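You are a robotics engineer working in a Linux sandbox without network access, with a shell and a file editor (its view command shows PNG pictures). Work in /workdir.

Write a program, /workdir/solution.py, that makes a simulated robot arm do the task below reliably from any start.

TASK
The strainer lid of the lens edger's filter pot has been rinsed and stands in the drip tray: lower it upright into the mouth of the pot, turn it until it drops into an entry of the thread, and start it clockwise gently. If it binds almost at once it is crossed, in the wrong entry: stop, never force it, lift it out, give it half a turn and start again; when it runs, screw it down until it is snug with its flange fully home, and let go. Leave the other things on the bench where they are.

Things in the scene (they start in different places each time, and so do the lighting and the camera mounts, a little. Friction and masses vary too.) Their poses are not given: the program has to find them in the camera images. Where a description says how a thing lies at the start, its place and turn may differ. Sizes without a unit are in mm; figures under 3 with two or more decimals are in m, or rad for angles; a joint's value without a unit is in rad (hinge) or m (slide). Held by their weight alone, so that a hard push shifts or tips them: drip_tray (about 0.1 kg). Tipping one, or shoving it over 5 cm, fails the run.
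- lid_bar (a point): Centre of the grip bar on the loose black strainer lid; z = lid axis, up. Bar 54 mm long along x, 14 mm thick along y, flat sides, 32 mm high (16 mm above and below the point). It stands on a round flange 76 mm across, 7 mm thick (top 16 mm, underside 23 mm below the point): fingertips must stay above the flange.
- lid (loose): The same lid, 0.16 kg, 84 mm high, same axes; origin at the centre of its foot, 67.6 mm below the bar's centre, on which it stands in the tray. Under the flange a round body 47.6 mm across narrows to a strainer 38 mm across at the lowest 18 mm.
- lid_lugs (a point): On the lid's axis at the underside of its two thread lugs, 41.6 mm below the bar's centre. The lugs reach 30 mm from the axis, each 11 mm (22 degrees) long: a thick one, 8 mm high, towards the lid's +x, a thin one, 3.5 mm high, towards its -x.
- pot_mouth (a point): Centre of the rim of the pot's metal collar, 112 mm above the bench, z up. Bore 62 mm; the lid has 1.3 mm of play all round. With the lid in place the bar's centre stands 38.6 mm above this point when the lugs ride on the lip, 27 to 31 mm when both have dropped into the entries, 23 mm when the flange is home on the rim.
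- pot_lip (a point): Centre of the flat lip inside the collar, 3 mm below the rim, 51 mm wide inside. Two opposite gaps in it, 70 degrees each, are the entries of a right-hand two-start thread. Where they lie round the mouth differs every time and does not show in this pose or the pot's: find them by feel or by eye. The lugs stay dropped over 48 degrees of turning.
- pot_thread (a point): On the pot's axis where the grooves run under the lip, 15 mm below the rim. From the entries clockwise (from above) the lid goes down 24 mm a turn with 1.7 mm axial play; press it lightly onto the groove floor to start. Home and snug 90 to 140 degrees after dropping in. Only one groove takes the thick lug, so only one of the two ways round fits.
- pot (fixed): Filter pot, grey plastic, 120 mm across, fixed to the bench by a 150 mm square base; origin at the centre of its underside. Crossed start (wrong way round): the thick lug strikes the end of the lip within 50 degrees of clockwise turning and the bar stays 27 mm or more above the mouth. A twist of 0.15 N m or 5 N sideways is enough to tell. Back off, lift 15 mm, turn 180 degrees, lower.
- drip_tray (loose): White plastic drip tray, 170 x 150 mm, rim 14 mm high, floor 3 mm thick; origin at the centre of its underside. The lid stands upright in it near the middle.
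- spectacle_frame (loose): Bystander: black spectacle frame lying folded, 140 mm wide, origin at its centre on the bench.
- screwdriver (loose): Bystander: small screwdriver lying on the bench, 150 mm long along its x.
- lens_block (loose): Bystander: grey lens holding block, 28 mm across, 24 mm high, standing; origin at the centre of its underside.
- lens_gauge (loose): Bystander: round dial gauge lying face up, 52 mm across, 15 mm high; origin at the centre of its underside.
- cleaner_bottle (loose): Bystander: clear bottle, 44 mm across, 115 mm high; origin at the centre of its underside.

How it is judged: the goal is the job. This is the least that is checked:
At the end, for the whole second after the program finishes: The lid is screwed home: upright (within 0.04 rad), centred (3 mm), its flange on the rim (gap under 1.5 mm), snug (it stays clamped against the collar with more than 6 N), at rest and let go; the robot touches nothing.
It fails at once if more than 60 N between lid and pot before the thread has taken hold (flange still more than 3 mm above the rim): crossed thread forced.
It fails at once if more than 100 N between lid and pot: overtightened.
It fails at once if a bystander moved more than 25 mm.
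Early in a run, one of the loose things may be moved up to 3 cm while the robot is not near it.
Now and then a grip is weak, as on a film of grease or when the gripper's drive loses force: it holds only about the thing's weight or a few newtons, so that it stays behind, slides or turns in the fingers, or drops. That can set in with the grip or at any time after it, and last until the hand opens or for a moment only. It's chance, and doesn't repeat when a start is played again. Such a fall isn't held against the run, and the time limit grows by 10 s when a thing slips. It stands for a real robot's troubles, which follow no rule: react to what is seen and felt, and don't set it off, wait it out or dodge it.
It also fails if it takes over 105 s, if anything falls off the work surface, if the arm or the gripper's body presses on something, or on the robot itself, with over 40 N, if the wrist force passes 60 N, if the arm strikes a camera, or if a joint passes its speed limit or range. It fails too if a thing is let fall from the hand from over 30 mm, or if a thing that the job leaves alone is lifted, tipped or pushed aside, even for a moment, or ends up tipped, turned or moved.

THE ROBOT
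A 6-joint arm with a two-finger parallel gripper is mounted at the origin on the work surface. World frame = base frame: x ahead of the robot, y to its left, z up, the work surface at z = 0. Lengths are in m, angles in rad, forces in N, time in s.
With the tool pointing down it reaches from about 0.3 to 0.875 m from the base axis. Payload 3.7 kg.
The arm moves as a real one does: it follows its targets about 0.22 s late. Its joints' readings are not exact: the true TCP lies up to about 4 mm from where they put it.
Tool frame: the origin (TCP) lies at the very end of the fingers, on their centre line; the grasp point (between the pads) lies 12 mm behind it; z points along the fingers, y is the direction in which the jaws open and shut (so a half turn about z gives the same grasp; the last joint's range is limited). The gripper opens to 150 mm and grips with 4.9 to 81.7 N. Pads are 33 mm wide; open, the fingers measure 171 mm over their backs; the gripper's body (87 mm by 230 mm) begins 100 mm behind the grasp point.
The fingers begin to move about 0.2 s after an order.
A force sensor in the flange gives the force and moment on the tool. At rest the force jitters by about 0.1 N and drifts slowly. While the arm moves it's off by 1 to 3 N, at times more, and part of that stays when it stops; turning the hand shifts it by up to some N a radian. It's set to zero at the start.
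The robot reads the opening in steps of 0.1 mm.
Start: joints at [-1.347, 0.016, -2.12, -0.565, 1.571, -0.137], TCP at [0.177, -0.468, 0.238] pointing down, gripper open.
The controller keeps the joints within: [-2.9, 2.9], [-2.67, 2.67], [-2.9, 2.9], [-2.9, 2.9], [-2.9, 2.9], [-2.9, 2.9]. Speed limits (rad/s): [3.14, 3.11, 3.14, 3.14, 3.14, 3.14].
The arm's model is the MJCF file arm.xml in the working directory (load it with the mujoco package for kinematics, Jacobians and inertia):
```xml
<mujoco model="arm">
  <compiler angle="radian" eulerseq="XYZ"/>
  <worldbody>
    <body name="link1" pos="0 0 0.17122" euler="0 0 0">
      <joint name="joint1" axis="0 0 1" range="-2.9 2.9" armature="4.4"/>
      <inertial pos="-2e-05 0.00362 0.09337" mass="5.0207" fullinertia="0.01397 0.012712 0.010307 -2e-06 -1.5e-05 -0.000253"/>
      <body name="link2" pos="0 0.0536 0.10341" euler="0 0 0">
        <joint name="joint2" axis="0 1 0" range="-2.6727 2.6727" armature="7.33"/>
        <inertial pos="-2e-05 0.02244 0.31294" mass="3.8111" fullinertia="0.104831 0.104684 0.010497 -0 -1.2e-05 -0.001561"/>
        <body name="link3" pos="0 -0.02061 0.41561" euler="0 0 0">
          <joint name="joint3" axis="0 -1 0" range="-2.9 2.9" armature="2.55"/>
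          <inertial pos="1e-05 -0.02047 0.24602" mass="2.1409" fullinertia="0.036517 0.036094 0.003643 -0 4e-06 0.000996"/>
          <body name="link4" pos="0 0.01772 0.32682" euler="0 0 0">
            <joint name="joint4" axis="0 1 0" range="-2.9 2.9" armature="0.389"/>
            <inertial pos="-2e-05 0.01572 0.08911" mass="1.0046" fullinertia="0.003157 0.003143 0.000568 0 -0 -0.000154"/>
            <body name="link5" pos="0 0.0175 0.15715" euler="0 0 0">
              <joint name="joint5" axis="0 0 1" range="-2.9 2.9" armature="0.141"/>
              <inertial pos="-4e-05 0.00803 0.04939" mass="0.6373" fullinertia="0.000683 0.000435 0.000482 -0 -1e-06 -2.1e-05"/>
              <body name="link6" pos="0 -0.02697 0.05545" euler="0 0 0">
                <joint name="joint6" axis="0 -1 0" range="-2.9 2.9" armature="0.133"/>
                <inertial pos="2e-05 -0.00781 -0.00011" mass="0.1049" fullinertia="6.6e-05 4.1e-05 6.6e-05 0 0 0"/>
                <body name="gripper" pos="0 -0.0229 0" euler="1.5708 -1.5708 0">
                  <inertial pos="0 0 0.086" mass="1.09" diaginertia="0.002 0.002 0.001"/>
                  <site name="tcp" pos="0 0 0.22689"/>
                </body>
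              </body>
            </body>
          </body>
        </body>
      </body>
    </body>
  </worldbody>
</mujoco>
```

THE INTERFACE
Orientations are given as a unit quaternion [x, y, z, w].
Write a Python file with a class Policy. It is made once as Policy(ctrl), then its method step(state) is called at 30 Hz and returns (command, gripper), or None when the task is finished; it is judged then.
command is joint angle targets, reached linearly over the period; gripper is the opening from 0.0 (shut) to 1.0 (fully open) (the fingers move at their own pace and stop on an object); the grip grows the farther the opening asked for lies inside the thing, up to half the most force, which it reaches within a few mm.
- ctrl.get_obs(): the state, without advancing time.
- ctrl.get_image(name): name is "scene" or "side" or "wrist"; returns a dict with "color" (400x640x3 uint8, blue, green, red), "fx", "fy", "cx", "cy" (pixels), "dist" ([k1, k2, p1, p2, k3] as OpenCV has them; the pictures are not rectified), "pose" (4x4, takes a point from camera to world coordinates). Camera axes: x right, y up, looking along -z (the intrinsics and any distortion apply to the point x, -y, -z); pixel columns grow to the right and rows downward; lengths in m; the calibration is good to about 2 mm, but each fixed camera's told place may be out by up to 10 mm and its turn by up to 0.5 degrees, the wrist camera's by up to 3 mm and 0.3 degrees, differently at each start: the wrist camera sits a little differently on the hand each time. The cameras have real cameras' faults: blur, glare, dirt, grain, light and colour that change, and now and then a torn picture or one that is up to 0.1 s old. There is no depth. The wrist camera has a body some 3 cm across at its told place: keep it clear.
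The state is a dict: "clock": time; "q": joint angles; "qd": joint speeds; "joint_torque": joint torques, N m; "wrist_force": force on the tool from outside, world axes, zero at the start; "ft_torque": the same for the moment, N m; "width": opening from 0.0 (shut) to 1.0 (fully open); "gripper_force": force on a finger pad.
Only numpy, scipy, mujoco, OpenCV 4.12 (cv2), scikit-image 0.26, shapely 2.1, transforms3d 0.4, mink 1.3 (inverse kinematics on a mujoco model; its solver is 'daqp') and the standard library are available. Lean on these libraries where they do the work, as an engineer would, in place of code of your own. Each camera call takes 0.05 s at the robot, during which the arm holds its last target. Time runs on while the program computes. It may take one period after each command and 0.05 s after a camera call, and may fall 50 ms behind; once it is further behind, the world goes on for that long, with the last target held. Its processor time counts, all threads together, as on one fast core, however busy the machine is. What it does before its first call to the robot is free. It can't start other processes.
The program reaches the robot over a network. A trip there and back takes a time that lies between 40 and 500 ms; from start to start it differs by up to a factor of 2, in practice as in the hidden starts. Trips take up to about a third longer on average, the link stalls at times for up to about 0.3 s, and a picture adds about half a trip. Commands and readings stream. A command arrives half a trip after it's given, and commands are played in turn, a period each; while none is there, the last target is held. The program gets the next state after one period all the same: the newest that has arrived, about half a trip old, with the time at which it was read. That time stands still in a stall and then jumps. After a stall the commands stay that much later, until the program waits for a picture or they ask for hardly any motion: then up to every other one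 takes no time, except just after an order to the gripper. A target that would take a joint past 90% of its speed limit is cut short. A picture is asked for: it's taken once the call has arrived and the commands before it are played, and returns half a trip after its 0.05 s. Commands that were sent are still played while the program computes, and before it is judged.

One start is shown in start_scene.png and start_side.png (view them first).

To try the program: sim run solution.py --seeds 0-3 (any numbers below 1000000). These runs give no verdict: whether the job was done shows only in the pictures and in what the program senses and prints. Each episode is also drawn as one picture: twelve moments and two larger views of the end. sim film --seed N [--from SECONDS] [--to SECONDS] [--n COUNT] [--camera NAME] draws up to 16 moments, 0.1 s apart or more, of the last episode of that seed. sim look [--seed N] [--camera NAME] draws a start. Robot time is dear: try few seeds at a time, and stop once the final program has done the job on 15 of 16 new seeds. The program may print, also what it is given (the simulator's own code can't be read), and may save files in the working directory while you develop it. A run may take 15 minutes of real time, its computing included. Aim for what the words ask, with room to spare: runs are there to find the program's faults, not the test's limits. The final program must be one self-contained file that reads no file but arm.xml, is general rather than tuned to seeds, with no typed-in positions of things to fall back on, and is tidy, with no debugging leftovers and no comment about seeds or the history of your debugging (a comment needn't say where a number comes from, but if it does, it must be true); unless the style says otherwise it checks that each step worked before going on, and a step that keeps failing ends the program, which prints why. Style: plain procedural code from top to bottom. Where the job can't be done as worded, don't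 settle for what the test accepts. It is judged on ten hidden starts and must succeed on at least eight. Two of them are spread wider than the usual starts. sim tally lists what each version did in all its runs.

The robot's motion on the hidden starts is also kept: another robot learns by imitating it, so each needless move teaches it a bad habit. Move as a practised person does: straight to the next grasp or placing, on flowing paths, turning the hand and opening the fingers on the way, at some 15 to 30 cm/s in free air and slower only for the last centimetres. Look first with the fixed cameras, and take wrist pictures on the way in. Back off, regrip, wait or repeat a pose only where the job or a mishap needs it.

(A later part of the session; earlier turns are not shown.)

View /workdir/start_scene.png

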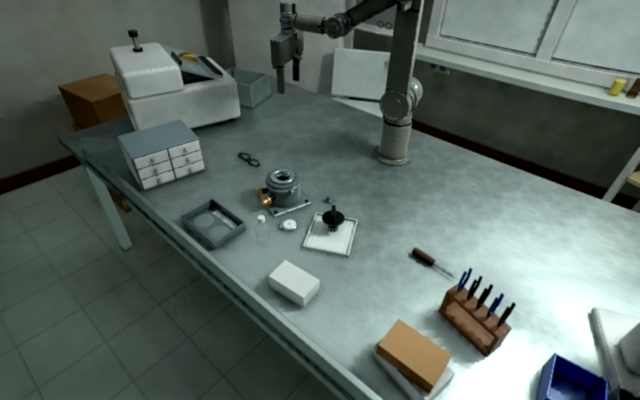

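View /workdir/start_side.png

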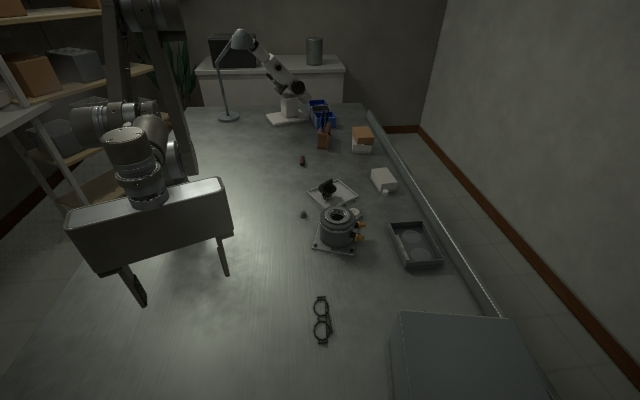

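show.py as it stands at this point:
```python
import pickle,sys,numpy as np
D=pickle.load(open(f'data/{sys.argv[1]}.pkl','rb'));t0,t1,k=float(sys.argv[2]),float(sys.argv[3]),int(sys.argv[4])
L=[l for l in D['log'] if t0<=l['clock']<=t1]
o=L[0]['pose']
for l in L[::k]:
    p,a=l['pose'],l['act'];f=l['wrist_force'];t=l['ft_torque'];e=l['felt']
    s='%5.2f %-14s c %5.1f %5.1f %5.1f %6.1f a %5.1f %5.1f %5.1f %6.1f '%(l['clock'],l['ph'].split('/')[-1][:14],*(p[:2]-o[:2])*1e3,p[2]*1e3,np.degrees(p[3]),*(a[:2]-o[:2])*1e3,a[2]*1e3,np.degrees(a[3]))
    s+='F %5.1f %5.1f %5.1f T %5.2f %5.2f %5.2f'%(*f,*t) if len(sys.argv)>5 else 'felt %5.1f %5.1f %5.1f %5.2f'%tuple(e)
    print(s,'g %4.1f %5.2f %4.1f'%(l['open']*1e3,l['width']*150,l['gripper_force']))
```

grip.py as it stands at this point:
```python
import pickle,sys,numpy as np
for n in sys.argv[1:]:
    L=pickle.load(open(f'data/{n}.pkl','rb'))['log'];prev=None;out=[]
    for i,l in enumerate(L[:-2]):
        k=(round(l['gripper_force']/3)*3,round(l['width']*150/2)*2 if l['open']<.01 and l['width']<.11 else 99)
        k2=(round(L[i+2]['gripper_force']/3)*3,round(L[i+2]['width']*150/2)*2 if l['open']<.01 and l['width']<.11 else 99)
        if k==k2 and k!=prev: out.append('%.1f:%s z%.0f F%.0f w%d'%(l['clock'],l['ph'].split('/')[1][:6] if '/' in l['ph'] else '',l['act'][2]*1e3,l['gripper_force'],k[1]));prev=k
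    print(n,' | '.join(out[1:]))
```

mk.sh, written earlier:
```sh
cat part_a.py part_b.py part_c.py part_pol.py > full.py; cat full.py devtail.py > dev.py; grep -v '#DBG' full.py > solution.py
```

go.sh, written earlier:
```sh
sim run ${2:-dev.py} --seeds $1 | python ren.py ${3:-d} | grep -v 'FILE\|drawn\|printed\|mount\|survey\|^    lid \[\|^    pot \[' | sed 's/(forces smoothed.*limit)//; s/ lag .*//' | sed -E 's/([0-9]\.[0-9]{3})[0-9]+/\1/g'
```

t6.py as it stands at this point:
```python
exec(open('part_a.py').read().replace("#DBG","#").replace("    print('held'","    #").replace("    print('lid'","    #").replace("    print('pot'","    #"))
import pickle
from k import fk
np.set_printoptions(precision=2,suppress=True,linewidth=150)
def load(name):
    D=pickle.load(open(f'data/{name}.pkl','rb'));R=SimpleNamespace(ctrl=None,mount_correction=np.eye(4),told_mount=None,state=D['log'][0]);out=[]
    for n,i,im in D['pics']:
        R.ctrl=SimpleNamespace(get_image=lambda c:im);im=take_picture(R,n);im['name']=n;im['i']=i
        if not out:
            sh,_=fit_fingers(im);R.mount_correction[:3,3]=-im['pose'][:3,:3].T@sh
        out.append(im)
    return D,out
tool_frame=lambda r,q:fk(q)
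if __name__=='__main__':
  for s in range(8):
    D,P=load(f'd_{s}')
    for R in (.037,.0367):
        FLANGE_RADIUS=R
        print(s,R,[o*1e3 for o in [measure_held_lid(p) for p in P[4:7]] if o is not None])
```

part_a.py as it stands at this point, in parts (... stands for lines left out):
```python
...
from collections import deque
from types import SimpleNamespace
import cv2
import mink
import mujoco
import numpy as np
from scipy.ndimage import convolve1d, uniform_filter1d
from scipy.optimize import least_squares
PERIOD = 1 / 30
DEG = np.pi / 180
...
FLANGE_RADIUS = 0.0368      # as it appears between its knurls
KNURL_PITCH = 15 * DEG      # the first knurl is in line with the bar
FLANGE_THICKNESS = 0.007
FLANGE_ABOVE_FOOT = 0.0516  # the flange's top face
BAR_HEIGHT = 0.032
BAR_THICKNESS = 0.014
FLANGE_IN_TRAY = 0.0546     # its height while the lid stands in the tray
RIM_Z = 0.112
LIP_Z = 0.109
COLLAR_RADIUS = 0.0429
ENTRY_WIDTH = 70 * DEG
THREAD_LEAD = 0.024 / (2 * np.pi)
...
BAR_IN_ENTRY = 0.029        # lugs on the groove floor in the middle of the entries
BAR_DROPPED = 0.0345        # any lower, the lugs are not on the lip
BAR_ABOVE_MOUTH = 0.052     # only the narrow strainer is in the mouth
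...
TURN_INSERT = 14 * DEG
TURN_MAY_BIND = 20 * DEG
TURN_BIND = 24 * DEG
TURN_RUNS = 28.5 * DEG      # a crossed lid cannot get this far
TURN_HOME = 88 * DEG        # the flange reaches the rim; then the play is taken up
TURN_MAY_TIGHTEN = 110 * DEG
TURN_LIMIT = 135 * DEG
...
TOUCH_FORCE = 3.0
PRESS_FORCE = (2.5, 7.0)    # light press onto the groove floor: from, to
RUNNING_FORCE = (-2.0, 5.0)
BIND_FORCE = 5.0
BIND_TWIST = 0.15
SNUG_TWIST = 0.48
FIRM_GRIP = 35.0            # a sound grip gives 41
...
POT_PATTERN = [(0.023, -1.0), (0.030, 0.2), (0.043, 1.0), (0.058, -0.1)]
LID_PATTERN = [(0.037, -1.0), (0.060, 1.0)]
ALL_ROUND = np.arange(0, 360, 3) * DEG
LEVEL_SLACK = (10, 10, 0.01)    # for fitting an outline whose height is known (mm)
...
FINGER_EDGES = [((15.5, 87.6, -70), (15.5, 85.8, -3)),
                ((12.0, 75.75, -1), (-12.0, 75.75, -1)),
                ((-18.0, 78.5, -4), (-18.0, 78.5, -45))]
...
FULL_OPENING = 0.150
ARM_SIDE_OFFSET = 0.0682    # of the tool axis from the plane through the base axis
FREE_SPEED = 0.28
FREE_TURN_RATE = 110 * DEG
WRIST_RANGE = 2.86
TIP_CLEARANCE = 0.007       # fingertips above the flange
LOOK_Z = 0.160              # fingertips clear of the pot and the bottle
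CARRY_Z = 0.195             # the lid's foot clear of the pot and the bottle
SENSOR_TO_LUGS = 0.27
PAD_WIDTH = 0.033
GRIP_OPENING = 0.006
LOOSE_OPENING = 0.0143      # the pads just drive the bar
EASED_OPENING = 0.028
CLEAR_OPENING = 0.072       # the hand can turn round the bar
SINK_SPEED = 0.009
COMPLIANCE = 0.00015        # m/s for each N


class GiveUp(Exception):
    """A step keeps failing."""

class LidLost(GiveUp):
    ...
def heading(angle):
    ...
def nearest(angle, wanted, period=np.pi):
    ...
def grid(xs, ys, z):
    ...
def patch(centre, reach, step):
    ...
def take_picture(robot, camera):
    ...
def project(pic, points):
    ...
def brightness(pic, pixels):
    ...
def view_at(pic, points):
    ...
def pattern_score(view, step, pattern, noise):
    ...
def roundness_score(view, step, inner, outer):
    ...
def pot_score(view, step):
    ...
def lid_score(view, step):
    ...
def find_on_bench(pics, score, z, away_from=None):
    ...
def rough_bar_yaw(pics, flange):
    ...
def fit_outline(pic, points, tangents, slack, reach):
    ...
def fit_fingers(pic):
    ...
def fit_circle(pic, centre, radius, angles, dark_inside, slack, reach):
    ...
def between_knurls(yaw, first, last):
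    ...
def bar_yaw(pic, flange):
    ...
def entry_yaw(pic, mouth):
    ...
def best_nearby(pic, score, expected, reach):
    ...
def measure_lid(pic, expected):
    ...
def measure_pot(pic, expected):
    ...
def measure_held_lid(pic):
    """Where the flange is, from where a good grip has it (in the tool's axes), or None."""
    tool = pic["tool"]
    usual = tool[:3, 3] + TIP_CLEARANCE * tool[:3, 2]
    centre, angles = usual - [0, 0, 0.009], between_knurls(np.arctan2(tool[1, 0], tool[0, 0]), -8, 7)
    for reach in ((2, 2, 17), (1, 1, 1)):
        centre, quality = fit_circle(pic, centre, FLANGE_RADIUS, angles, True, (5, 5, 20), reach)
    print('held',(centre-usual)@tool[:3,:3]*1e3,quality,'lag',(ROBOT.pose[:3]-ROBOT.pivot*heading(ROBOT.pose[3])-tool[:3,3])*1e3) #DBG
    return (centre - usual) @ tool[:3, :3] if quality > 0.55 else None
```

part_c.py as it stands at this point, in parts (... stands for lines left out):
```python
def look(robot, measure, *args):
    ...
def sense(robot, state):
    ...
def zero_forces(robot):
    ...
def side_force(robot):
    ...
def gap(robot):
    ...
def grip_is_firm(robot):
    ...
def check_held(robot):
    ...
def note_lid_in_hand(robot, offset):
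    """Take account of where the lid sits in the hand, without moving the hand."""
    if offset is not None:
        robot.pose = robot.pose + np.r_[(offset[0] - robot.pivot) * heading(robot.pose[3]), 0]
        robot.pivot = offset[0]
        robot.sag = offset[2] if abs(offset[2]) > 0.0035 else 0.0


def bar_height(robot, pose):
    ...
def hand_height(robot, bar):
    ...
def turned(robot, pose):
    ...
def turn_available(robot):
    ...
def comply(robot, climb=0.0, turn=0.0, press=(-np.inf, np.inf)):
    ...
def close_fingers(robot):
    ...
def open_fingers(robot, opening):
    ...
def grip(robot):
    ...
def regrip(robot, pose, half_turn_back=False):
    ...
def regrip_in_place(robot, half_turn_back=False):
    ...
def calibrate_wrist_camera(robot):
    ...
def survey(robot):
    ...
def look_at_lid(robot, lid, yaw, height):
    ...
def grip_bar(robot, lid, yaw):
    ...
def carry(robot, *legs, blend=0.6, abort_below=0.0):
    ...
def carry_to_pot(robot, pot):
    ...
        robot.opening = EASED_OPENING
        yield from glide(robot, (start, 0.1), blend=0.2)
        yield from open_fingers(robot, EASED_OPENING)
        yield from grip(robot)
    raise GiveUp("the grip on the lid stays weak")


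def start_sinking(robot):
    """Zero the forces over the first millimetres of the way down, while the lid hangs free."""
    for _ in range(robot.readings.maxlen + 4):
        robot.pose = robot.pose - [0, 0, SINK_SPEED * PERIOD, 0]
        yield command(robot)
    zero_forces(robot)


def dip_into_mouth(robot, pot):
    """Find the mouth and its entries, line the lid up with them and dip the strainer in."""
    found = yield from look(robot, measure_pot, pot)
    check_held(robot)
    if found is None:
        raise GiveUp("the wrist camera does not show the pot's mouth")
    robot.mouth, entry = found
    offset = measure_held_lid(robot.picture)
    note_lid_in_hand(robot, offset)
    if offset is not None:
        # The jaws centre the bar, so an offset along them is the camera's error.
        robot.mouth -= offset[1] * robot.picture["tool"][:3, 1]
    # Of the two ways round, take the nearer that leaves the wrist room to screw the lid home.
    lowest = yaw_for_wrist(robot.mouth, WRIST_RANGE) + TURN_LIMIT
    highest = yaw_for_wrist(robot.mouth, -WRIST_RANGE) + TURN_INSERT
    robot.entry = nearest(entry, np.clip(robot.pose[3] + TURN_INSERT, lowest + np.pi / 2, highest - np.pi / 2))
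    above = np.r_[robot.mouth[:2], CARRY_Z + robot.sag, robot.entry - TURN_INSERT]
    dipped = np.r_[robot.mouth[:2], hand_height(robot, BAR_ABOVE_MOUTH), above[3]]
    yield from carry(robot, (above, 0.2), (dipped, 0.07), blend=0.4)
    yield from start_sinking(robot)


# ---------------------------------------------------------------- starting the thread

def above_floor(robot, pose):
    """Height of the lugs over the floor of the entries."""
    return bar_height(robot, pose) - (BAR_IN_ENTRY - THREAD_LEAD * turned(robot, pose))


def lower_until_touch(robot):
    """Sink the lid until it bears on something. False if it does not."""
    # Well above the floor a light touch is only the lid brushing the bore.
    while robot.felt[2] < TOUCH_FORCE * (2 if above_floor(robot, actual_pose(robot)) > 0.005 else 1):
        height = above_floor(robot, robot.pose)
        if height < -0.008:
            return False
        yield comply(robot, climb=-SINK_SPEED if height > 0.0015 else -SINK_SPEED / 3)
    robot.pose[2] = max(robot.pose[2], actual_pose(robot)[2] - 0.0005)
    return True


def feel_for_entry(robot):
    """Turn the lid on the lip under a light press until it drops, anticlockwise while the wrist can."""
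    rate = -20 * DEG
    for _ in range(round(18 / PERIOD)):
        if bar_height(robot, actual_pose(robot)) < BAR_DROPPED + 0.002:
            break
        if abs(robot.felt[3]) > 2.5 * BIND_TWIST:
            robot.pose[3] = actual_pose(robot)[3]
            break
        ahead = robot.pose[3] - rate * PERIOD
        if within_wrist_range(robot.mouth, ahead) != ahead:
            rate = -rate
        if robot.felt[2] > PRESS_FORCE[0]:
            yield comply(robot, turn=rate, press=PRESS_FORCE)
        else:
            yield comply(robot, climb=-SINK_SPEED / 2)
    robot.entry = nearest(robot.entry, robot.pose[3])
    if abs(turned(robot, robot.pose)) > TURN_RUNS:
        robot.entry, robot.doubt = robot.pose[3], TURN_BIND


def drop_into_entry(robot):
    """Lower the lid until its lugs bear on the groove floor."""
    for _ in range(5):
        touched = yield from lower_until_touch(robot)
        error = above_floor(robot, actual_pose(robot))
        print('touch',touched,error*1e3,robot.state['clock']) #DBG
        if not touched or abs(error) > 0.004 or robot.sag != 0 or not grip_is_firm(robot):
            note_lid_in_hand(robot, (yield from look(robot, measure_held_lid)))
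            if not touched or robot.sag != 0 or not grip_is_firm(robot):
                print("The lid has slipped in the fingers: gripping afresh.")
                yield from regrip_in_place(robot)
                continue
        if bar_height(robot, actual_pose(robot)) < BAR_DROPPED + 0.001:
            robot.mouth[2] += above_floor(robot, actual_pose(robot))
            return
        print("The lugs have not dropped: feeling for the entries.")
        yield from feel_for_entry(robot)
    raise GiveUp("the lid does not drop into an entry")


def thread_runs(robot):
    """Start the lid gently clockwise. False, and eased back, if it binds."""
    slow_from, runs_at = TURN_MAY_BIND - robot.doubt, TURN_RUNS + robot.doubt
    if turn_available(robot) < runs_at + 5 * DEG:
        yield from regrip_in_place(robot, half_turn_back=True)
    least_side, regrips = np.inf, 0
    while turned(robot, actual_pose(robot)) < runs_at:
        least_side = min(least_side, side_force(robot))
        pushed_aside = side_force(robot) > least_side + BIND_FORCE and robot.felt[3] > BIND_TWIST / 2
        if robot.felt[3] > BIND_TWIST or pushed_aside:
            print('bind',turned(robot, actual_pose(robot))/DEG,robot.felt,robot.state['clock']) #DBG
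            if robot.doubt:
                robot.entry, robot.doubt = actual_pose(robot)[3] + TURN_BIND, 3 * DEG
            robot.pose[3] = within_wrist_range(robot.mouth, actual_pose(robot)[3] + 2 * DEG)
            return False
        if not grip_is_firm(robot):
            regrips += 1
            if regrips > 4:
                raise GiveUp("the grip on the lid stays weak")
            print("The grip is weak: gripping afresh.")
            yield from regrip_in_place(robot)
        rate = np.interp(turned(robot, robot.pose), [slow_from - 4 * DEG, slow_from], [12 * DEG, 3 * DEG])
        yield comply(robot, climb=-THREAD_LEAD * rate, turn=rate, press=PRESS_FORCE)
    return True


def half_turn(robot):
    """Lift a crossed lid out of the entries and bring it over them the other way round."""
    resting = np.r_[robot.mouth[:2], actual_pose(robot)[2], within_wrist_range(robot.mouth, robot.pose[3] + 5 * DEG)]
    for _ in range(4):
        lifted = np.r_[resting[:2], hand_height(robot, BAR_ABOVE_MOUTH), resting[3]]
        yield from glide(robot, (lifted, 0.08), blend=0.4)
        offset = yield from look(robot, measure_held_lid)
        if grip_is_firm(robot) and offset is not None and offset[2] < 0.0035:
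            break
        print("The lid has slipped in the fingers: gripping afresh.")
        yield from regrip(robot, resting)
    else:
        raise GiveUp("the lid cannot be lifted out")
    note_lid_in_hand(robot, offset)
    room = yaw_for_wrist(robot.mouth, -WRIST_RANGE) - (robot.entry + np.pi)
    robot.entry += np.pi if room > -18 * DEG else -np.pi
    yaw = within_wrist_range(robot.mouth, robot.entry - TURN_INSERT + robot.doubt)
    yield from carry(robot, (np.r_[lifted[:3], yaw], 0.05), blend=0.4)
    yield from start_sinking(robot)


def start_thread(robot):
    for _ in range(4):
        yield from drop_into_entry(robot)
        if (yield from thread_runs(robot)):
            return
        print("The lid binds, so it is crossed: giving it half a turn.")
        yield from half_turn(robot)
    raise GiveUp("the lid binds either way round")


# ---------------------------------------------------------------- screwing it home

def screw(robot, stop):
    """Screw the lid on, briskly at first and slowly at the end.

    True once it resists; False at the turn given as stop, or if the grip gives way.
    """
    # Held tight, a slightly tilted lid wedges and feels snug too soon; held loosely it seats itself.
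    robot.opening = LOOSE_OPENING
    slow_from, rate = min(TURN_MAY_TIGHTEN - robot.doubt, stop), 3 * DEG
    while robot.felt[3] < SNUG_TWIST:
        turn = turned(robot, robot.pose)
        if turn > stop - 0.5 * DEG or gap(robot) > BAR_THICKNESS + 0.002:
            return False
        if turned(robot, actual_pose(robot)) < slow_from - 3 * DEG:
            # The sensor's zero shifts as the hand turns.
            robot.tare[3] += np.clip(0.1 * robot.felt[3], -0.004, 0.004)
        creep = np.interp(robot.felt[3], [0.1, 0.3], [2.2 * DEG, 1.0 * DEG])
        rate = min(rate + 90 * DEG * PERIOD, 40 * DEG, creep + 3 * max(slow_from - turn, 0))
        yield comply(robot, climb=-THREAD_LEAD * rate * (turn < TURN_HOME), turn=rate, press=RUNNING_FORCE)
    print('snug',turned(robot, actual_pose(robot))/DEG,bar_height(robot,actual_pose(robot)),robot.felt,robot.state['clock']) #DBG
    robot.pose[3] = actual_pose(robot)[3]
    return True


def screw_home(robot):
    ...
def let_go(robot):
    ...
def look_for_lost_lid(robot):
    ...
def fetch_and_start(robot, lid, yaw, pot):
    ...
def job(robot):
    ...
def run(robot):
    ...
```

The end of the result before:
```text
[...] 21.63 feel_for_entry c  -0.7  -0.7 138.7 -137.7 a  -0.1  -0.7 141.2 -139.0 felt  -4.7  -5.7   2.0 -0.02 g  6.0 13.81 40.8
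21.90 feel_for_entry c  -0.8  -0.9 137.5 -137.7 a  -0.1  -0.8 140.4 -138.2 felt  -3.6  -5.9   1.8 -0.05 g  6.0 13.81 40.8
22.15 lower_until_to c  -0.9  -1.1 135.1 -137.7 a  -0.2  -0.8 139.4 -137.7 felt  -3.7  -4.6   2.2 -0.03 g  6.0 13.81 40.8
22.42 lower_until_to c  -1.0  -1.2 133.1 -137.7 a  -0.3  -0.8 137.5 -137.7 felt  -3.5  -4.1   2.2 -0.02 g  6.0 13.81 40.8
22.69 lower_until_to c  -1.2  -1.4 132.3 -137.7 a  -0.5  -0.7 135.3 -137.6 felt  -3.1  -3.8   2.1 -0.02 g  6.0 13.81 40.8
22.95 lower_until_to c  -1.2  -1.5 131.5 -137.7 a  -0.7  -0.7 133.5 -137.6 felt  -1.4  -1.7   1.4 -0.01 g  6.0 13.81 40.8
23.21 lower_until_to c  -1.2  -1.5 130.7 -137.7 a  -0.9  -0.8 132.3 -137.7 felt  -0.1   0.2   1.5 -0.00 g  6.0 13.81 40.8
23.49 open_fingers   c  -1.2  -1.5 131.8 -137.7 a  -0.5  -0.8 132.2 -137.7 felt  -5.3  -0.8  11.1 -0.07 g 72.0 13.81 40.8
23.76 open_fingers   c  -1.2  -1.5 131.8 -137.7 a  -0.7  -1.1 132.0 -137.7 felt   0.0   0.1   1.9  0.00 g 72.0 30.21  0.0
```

```bash
cd /workdir; python show.py d_24 42.6 50.5 6; sim film --seed 24 --from 42 --to 50 --n 9 --camera wrist
```

```text
42.62 thread_runs    c   0.0   0.0 133.9 -154.0 a   0.1   0.1 134.4 -152.2 felt   0.8  -2.5   6.6  0.07 g  6.0 13.92 40.6
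42.83 thread_runs    c   0.0  -0.1 133.9 -154.6 a   0.2   0.1 134.3 -153.1 felt   1.3  -3.0   6.4  0.11 g  6.0 13.92 40.6
43.01 glide          c   0.0  -0.1 133.9 -151.6 a   0.2  -0.1 134.3 -153.6 felt   1.6  -3.8   5.6  0.16 g  6.0 13.92 40.6
43.23 glide          c  -0.0   0.0 138.1 -150.8 a   0.2  -0.3 134.2 -154.3 felt   2.1  -4.7   5.6  0.16 g  6.0 13.81 40.6
43.40 glide          c  -0.2   0.6 151.9 -148.0 a   0.3  -0.5 134.2 -154.5 felt   2.4  -4.8   5.2  0.09 g  6.0 13.81 40.6
43.62 glide          c  -0.3   0.8 158.6 -146.7 a  -0.1   0.0 134.5 -151.9 felt   3.4  -2.8   5.1 -0.06 g  6.0 13.81 40.6
43.81 hold           c  -0.3   0.8 158.8 -146.6 a  -0.6  -0.1 141.4 -149.8 felt   9.4  -4.7  -2.7  0.03 g  6.0 13.81 40.8
44.01 open_fingers   c  -0.3   0.8 158.8 -146.6 a  -1.9   1.3 151.6 -147.6 felt  -0.2  -0.0  -1.6  0.00 g 28.0 13.81 40.8
44.57 open_fingers   c  -0.3   0.8 158.8 -146.6 a  -0.4   0.9 158.4 -146.6 felt  -0.0   0.0  -1.0  0.02 g 28.0 13.81 40.8
44.77 open_fingers   c  -0.3   0.8 158.8 -146.6 a  -0.3   0.9 158.7 -146.6 felt  -0.1  -0.0  -0.1  0.01 g 28.0 14.51  0.0
44.95 glide          c  -0.3   0.8 157.8 -146.6 a  -0.1   0.7 159.1 -146.6 felt  -0.1   0.1   1.4  0.03 g 28.0 27.49  0.0
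45.17 glide          c  -0.3   0.8 145.6 -146.6 a  -0.1   0.7 159.1 -146.6 felt  -0.0   0.0   1.2  0.04 g 28.0 27.97  0.0
45.36 glide          c  -0.3   0.8 134.9 -146.6 a   0.5   0.5 159.2 -146.6 felt  -0.1  -0.0   1.6  0.01 g 28.0 27.97  0.0
45.57 close_fingers  c  -0.3   0.8 134.3 -146.6 a   0.0   0.7 147.7 -146.6 felt  -0.1  -0.0   0.9  0.01 g  6.0 27.97  0.0
45.77 close_fingers  c  -0.3   0.8 134.3 -146.6 a  -0.6   0.9 136.8 -146.6 felt  -0.1  -0.0   0.7  0.04 g  6.0 27.97  0.0
45.97 close_fingers  c  -0.3   0.8 134.3 -146.6 a  -0.2   0.8 134.9 -146.6 felt   0.1  -0.1   1.7  0.00 g  6.0 23.13  0.1
46.17 glide          c  -0.3   0.8 135.9 -146.6 a   0.2   0.7 135.1 -146.6 felt  -0.1  -0.3   1.3 -0.02 g  6.0 13.81 40.8
46.35 glide          c  -0.3   0.8 147.5 -146.6 a   0.2   0.7 135.1 -146.6 felt  -1.4   0.0   3.9 -0.01 g  6.0 13.81 40.8
46.55 glide          c  -0.3   0.8 157.8 -146.6 a   0.2   0.7 135.1 -146.6 felt  -1.7   0.1   5.0 -0.02 g  6.0 13.81 40.8
46.74 hold           c  -0.3   0.8 158.8 -146.6 a  -0.3   0.6 138.5 -146.6 felt   7.0  -4.1  -4.5  0.05 g  6.0 13.81 40.8
46.96 hold           c  -0.3   0.8 158.8 -146.6 a  -1.1   1.2 150.3 -146.6 felt  -0.1   0.3  -1.3 -0.02 g  6.0 13.81 40.8
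47.58 open_fingers   c  -0.3   0.8 158.8 -146.6 a  -0.4   0.9 158.5 -146.6 felt  -0.2   0.1  -2.2 -0.01 g 28.0 13.81 40.8
47.73 open_fingers   c  -0.3   0.8 158.8 -146.6 a  -0.3   0.9 158.7 -146.6 felt  -0.2   0.1  -2.2 -0.00 g 28.0 13.81 40.8
47.98 glide          c  -0.3   0.8 158.6 -146.6 a  -0.1   0.7 159.1 -146.6 felt  -0.2   0.1  -1.1 -0.01 g 28.0 25.96  0.0
48.17 glide          c  -0.3   0.8 151.1 -146.6 a  -0.0   0.7 159.1 -146.6 felt  -0.3   0.1  -1.3 -0.01 g 28.0 27.97  0.0
48.34 glide          c  -0.3   0.8 136.8 -146.6 a  -0.0   0.7 159.1 -146.6 felt  -0.3   0.1  -1.2 -0.01 g 28.0 27.97  0.0
48.53 glide          c  -0.3   0.8 134.3 -146.6 a   0.9   0.4 157.8 -146.6 felt  -0.2   0.1  -0.0 -0.01 g 28.0 27.97  0.0
48.76 close_fingers  c  -0.3   0.8 134.3 -146.6 a  -0.5   0.9 141.9 -146.6 felt  -0.3   0.1  -0.8  0.01 g  6.0 27.97  0.0
48.96 close_fingers  c  -0.3   0.8 134.3 -146.6 a  -0.5   0.9 135.1 -146.6 felt  -0.2   0.1  -0.8 -0.02 g  6.0 27.97  0.0
49.17 glide          c  -0.3   0.8 134.4 -146.6 a   0.1   0.7 135.1 -146.6 felt   0.1  -0.5   0.5  0.00 g  6.0 13.81 40.8
49.23 glide          c  -0.3   0.8 140.4 -146.6 a   0.1   0.7 135.0 -146.6 felt  -0.5  -0.2   1.9  0.02 g  6.0 13.81 40.8
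49.54 glide          c  -0.3   0.8 154.2 -146.6 a   0.2   0.6 135.0 -146.6 felt  -1.3  -0.0   5.2  0.00 g  6.0 13.81 40.8
49.73 glide          c  -0.3   0.8 158.8 -146.6 a   0.2   0.6 135.0 -146.6 felt  -1.5  -0.0   5.5 -0.01 g  6.0 13.81 40.8
49.97 hold           c  -0.3   0.8 158.8 -146.6 a  -0.5   0.6 138.3 -146.6 felt   6.5  -4.0  -4.0  0.04 g  6.0 13.81 40.8
picture: /workdir/pics/part_0_24.png
```

View /workdir/pics/part_0_24.png

```bash
cd /workdir; cat > t8.py <<'E'
exec(open('t6.py').read().split("if __name__")[0])
D,P=load('d_24');P=[p for p in P if p['name']=='wrist'][2:];o=[]
for p in P[:8]:
    T=p['tool'];h=measure_held_lid(p);c=T[:3,3]+T[:3,:3]@(h+[0,0,.007]);im=p['color'].astype('f4');im=np.clip((im/np.percentile(im,97))**.7*255,0,255).astype('u1');big=cv2.resize(im,None,fx=2.5,fy=2.5,interpolation=2)
    for u in project(p,c+FLANGE_RADIUS*heading(between_knurls(np.arctan2(T[1,0],T[0,0]),-8,7))): cv2.circle(big,tuple(int(v) for v in (u+.5)*2.5),1,(0,0,255),-1)
    o.append(big[330:800,480:950])
cv2.imwrite('m.png',np.vstack([np.hstack(o[:4]),np.hstack(o[4:])]))
E
python t8.py
```

View /workdir/m.png

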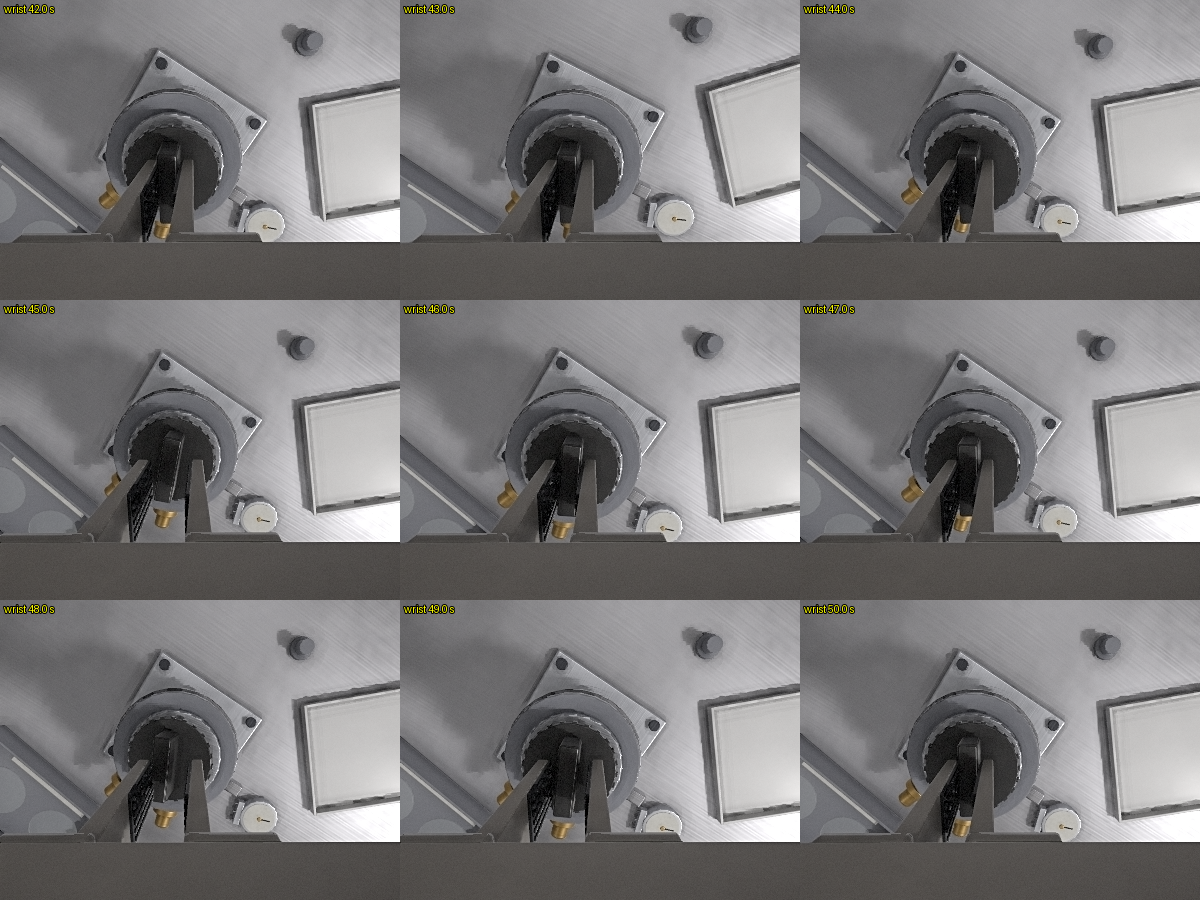

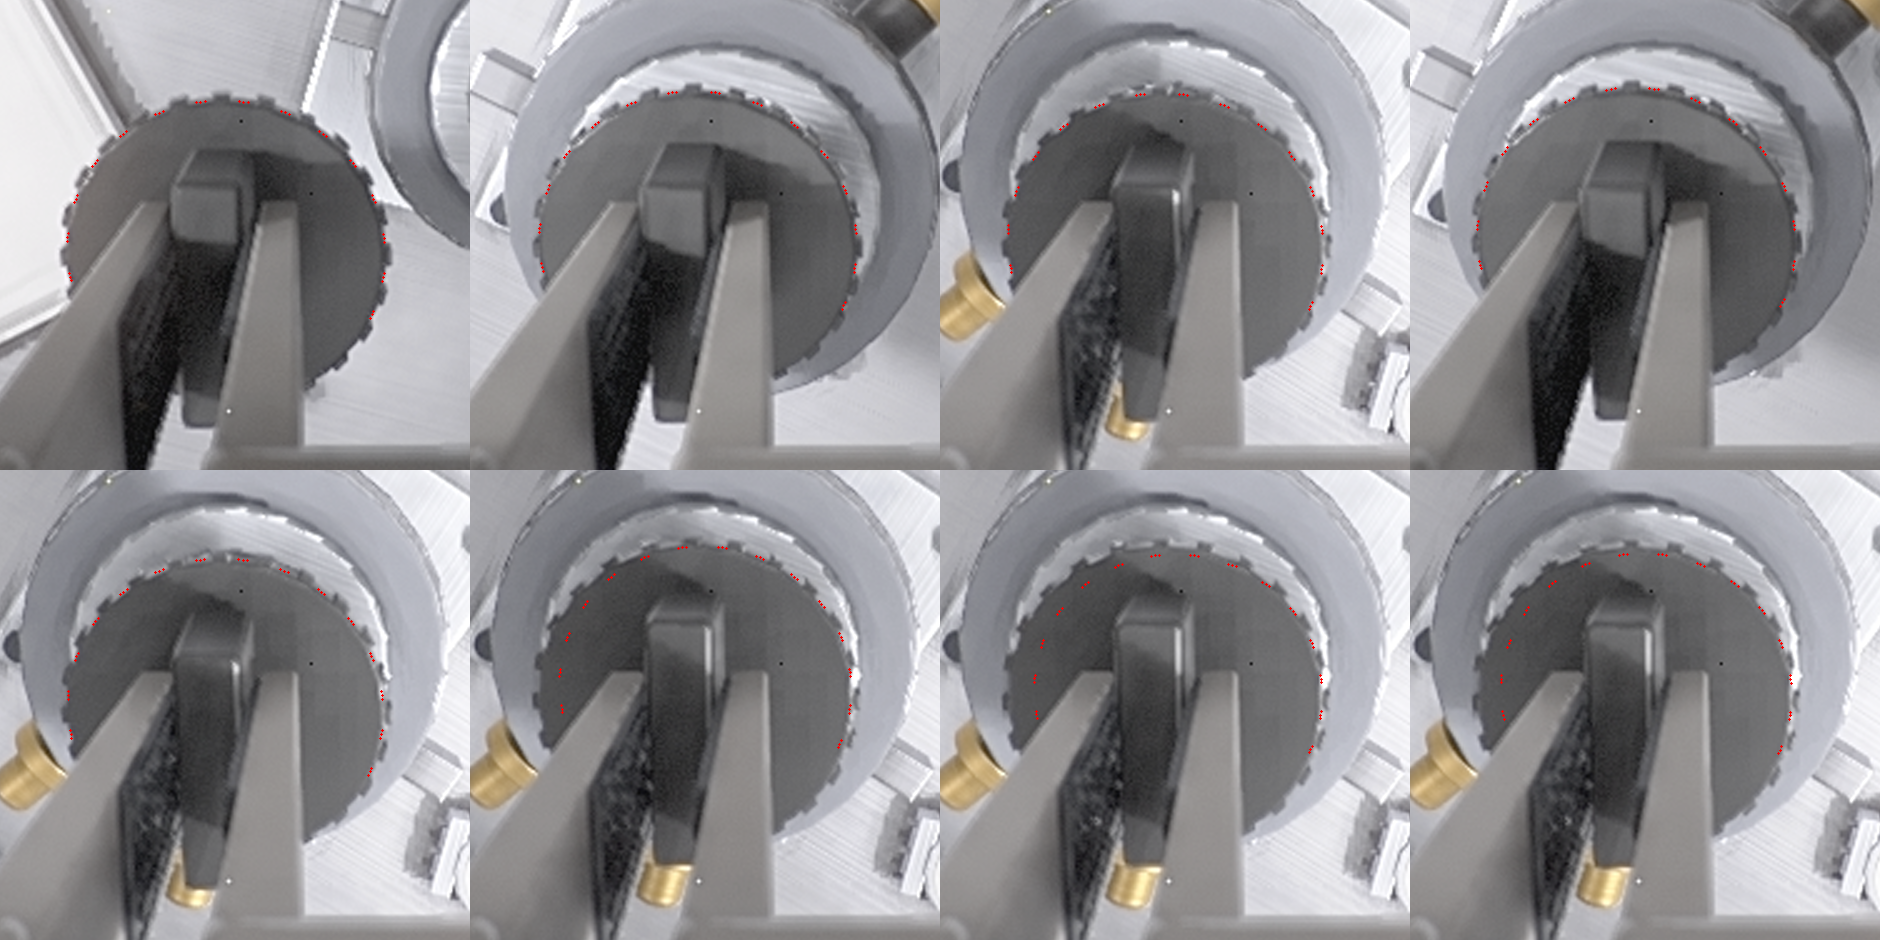

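```bash
cd /workdir; python - <<'E'
s=open('part_a.py').read()
s=s.replace("((2, 2, 17), (1, 1, 1))","((4, 4, 15), (1, 1, 1))").replace("usual - [0, 0, 0.009]","usual - [0, 0, 0.008]")
s=s.replace("SINK_SPEED =","LIFT_DRIFT = 0.0013         # joint friction draws the hand towards the base as it starts to rise\nSLIP = 0.0045               # the lid has moved in the fingers by at least this\nSINK_SPEED =")
s+='''
def measure_collar_arc(pic, expected):
    """Centre of the mouth from the part of the collar that shows past the lid above it, or None."""
    angles = np.arctan2(pic["tool"][1, 0], pic["tool"][0, 0]) + np.arange(-70, 71, 2) * DEG
    centre = np.r_[expected[:2], RIM_Z]
    for reach in (3.5, 1):
        centre, quality = fit_circle(pic, centre, COLLAR_RADIUS, angles, False, LEVEL_SLACK, (reach, reach, 0))
    print('arc',(centre-expected)[:2]*1e3,quality) #DBG
    return centre if quality > 0.6 else None

'''
open('part_a.py','w').write(s)
s=open('part_c.py').read()
def rep(a,b,new):
    global s
    i=s.index(a);j=s.index(b,i);s=s[:i]+new+s[j:]
s=s.replace("abs(offset[2]) > 0.0035","abs(offset[2]) > SLIP")
rep("def start_sinking","def dip_into_mouth",'''def centre_over_mouth(robot):
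    """Line the lid up with the collar from a picture that shows both."""
    offset = yield from look(robot, measure_held_lid)
    check_held(robot)
    note_lid_in_hand(robot, offset)
    centre = measure_collar_arc(robot.picture, robot.mouth)
    if centre is not None and offset is not None:
        # The jaws centre the bar, so an offset along them is the camera's error.
        robot.mouth[:2] = (centre - offset[1] * robot.picture["tool"][:3, 1])[:2]
    robot.pose = np.r_[robot.mouth[:2], robot.pose[2:]]


''')
rep("    offset = measure_held_lid(robot.picture)\n    note","    # Of the two ways","    note_lid_in_hand(robot, measure_held_lid(robot.picture))\n")
s=s.replace("    yield from start_sinking(robot)\n","    yield from centre_over_mouth(robot)\n    zero_forces(robot)\n")
rep("def lower_until_touch","def feel_for_entry",'''def lower_until_touch(robot):
    """Sink the lid until it bears on something, or a slipping grip has let it stay behind."""
    while (height := above_floor(robot, robot.pose)) > -0.005:
        # Well above the floor a light touch is only the lid brushing the bore.
        if robot.felt[2] > TOUCH_FORCE * (2 if above_floor(robot, actual_pose(robot)) > 0.005 else 1):
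            robot.pose[2] = max(robot.pose[2], actual_pose(robot)[2] - 0.0003)
            return
        yield comply(robot, climb=-SINK_SPEED if height > 0.0015 else -SINK_SPEED / 3)


''')
rep("def drop_into_entry","def start_thread",'''def drop_into_entry(robot):
    """Lower the lid until its lugs bear on the groove floor."""
    for _ in range(4):
        yield from lower_until_touch(robot)
        print('touch',above_floor(robot, actual_pose(robot))*1e3,robot.felt,robot.state['clock']) #DBG
        if abs(above_floor(robot, actual_pose(robot))) > SLIP or robot.sag:
            yield from centre_over_mouth(robot)
        if robot.sag:
            print("The lid has slipped in the fingers: gripping afresh.")
            yield from regrip_in_place(robot)
        if bar_height(robot, actual_pose(robot)) < BAR_DROPPED + 0.001:
            robot.mouth[2] += above_floor(robot, actual_pose(robot))
            return
        print("The lugs have not dropped: feeling for the entries.")
        robot.pose[:2] += np.clip(robot.mouth[:2] - actual_pose(robot)[:2], -0.002, 0.002)
        yield from feel_for_entry(robot)
    raise GiveUp("the lid does not drop into an entry")


def drive(robot, rate):
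    """One period of clockwise turning down the thread, with the grip eased.

    Held tight, a slightly tilted lid catches or wedges; eased, it levels itself on the groove floor.
    """
    robot.opening = LOOSE_OPENING
    descending = turned(robot, robot.pose) < TURN_HOME
    return comply(robot, climb=-THREAD_LEAD * rate * descending, turn=rate, press=RUNNING_FORCE)


def bar_follows(robot):
    """False once the bar lags behind the hand and wedges the pads apart."""
    return gap(robot) < BAR_THICKNESS + 0.002


def thread_runs(robot):
    """Start the lid gently clockwise. False if it binds."""
    slow_from, runs_at = TURN_MAY_BIND - robot.doubt, TURN_RUNS + robot.doubt
    if turn_available(robot) < runs_at + 5 * DEG:
        yield from regrip_in_place(robot, half_turn_back=True)
    least_side = np.inf
    while turned(robot, actual_pose(robot)) < runs_at:
        least_side = min(least_side, side_force(robot))
        pushed_aside = side_force(robot) > least_side + BIND_FORCE and robot.felt[3] > BIND_TWIST / 2
        if robot.felt[3] > BIND_TWIST or pushed_aside or not bar_follows(robot):
            print('bind',turned(robot, actual_pose(robot))/DEG,robot.felt,robot.state['clock']) #DBG
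            if robot.doubt:
                robot.entry, robot.doubt = actual_pose(robot)[3] + TURN_BIND, 3 * DEG
            return False
        yield drive(robot, np.interp(turned(robot, robot.pose), [slow_from - 4 * DEG, slow_from], [12 * DEG, 3 * DEG]))
    return True


def lift_out(robot):
    """Back the crossed lid off until both lugs are clear of the lip's ends, then lift it."""
    robot.pose[3] = within_wrist_range(robot.mouth, actual_pose(robot)[3] + 2 * DEG)
    resting = np.r_[robot.mouth[:2], 0, within_wrist_range(robot.mouth, robot.pose[3] + 11 * DEG)]
    resting[2] = hand_height(robot, BAR_IN_ENTRY - THREAD_LEAD * turned(robot, resting))
    yield from glide(robot, (resting, 0.05), blend=0.3)
    yield from grip(robot)
    lifted = np.r_[resting[:2], hand_height(robot, BAR_ABOVE_MOUTH), resting[3]]
    outward = np.r_[resting[:2] / np.linalg.norm(resting[:2]), 0, 0]
    for _ in range(4):
        robot.pose = robot.pose + LIFT_DRIFT * outward
        yield from glide(robot, (lifted + LIFT_DRIFT * outward, 0.06), blend=0.4)
        offset = yield from look(robot, measure_held_lid)
        if grip_is_firm(robot) and offset is not None and offset[2] < SLIP + 0.002:
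            return
        print("The lid has slipped in the fingers: gripping afresh.")
        yield from regrip(robot, resting)
    raise GiveUp("the lid cannot be lifted out")


def half_turn(robot):
    """Bring the lifted lid over the entries the other way round, anticlockwise if the wrist can."""
    room = yaw_for_wrist(robot.mouth, -WRIST_RANGE) - (robot.entry + np.pi)
    robot.entry += np.pi if room > -18 * DEG else -np.pi
    yaw = within_wrist_range(robot.mouth, robot.entry - TURN_INSERT + robot.doubt)
    yield from carry(robot, (np.r_[robot.mouth[:2], robot.pose[2], yaw], 0.05), blend=0.4)
    yield from centre_over_mouth(robot)
    zero_forces(robot)


''')
s=s.replace("        yield from half_turn(robot)\n","        yield from lift_out(robot)\n        yield from half_turn(robot)\n")
s=s.replace('''    # Held tight, a slightly tilted lid wedges and feels snug too soon; held loosely it seats itself.
    robot.opening = LOOSE_OPENING
''','').replace("or gap(robot) > BAR_THICKNESS + 0.002:","or not bar_follows(robot):")
s=s.replace("        yield comply(robot, climb=-THREAD_LEAD * rate * (turn < TURN_HOME), turn=rate, press=RUNNING_FORCE)\n","        yield drive(robot, rate)\n")
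open('part_c.py','w').write(s)
E
sh mk.sh; sh go.sh 20,24,26,8 2>&1 | head -70
```

```text
seed 20: ran (44.51 s, 0.07 s of it while the program computed)
  peaks : {'wrist_N': 8.79, 'joint_speed': 0.67}
    held [0.813 0.213 1.895] 1.0
    held [1.074 0.364 1.167] 0.955
    arc [-0.417 -0.723] 0.985
    touch 0.942 [-0.101  0.355  3.203  0.012] 14.658
    bind 25.788 [-0.652  2.323  1.699  0.158] 17.758
    The lid binds, so it is crossed: giving it half a turn.
    held [0.730 0.390 0.423] 0.911
    held [ 0.496  -0.017  1.963] 1.0
    arc [-0.214 -1.254] 0.957
    touch -0.134 [-0.025  0.391  3.211  0.008] 26.183
    snug 117.032 0.023 [ 0.288  2.123 -0.385  0.487] 41.441
    The lid is screwed home.
seed 24: ran (49.54 s, 0.07 s of it while the program computed)
  peaks : {'wrist_N': 12.71, 'joint_speed': 0.61}
    held [0.763 0.340 0.742] 0.977
    held [0.748 0.210 1.290] 0.955
    arc [ 0.807 -1.293 ] 0.957
    touch 0.648 [-1.442   0.424  4.183 -0.040] 14.108
    bind 27.378 [-2.669  2.036  4.313  0.172] 17.866
    The lid binds, so it is crossed: giving it half a turn.
    The grip is weak: gripping afresh.
    held [1.506 0.278 0.655] 0.977
    The lid has slipped in the fingers: gripping afresh.
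    held [1.921 0.241 1.263] 0.977
    held [ 1.393 -0.030  3.372] 0.977
    arc [-0.915 -1.512] 0.971
    touch 0.823 [-1.355  0.513  3.615 -0.014] 30.716
    snug 117.975 0.024 [0.641 1.341 5.449 0.480] 46.375
    The lid is screwed home.
seed 26: ran (42.69 s, 0.07 s of it while the program computed)
  peaks : {'wrist_N': 7.81, 'joint_speed': 0.61}
    held [ 0.762  0.73   -0.234] 0.933
    held [1.096 0.629 0.659] 0.888
    arc [0.049 0.250] 0.943
    touch 0.855 [-0.100  0.174  3.693  0.010] 12.841
    bind 25.166 [ 1.328 -4.919  0.334  0.092] 15.725
    The lid binds, so it is crossed: giving it half a turn.
    held [1.879 0.693 0.3   ] 1.0
    held [1.532  0.680 0.629] 0.955
    arc [-1.159 -1.575] 0.929
    touch -0.126 [-1.128 -0.028  3.035 -0.029] 23.866
    snug 117.661 0.022 [-0.630 -2.186  0.241  0.485] 39.666
    The lid is screwed home.
seed 8: ran (29.46 s)
  peaks : {'wrist_N': 11.25, 'joint_speed': 0.22}
    held [ 0.328   0.710 -0.372 ] 1.0
    held [ 0.311  0.592  -0.320] 1.0
    arc [-0.425  1.191] 0.845
    touch 0.961 [-0.250  0.204  3.278 -0.003] 14.275
    snug 118.046 0.023 [3.754 2.151 0.534 0.484 ] 26.283
    The lid is screwed home.
4 run
```

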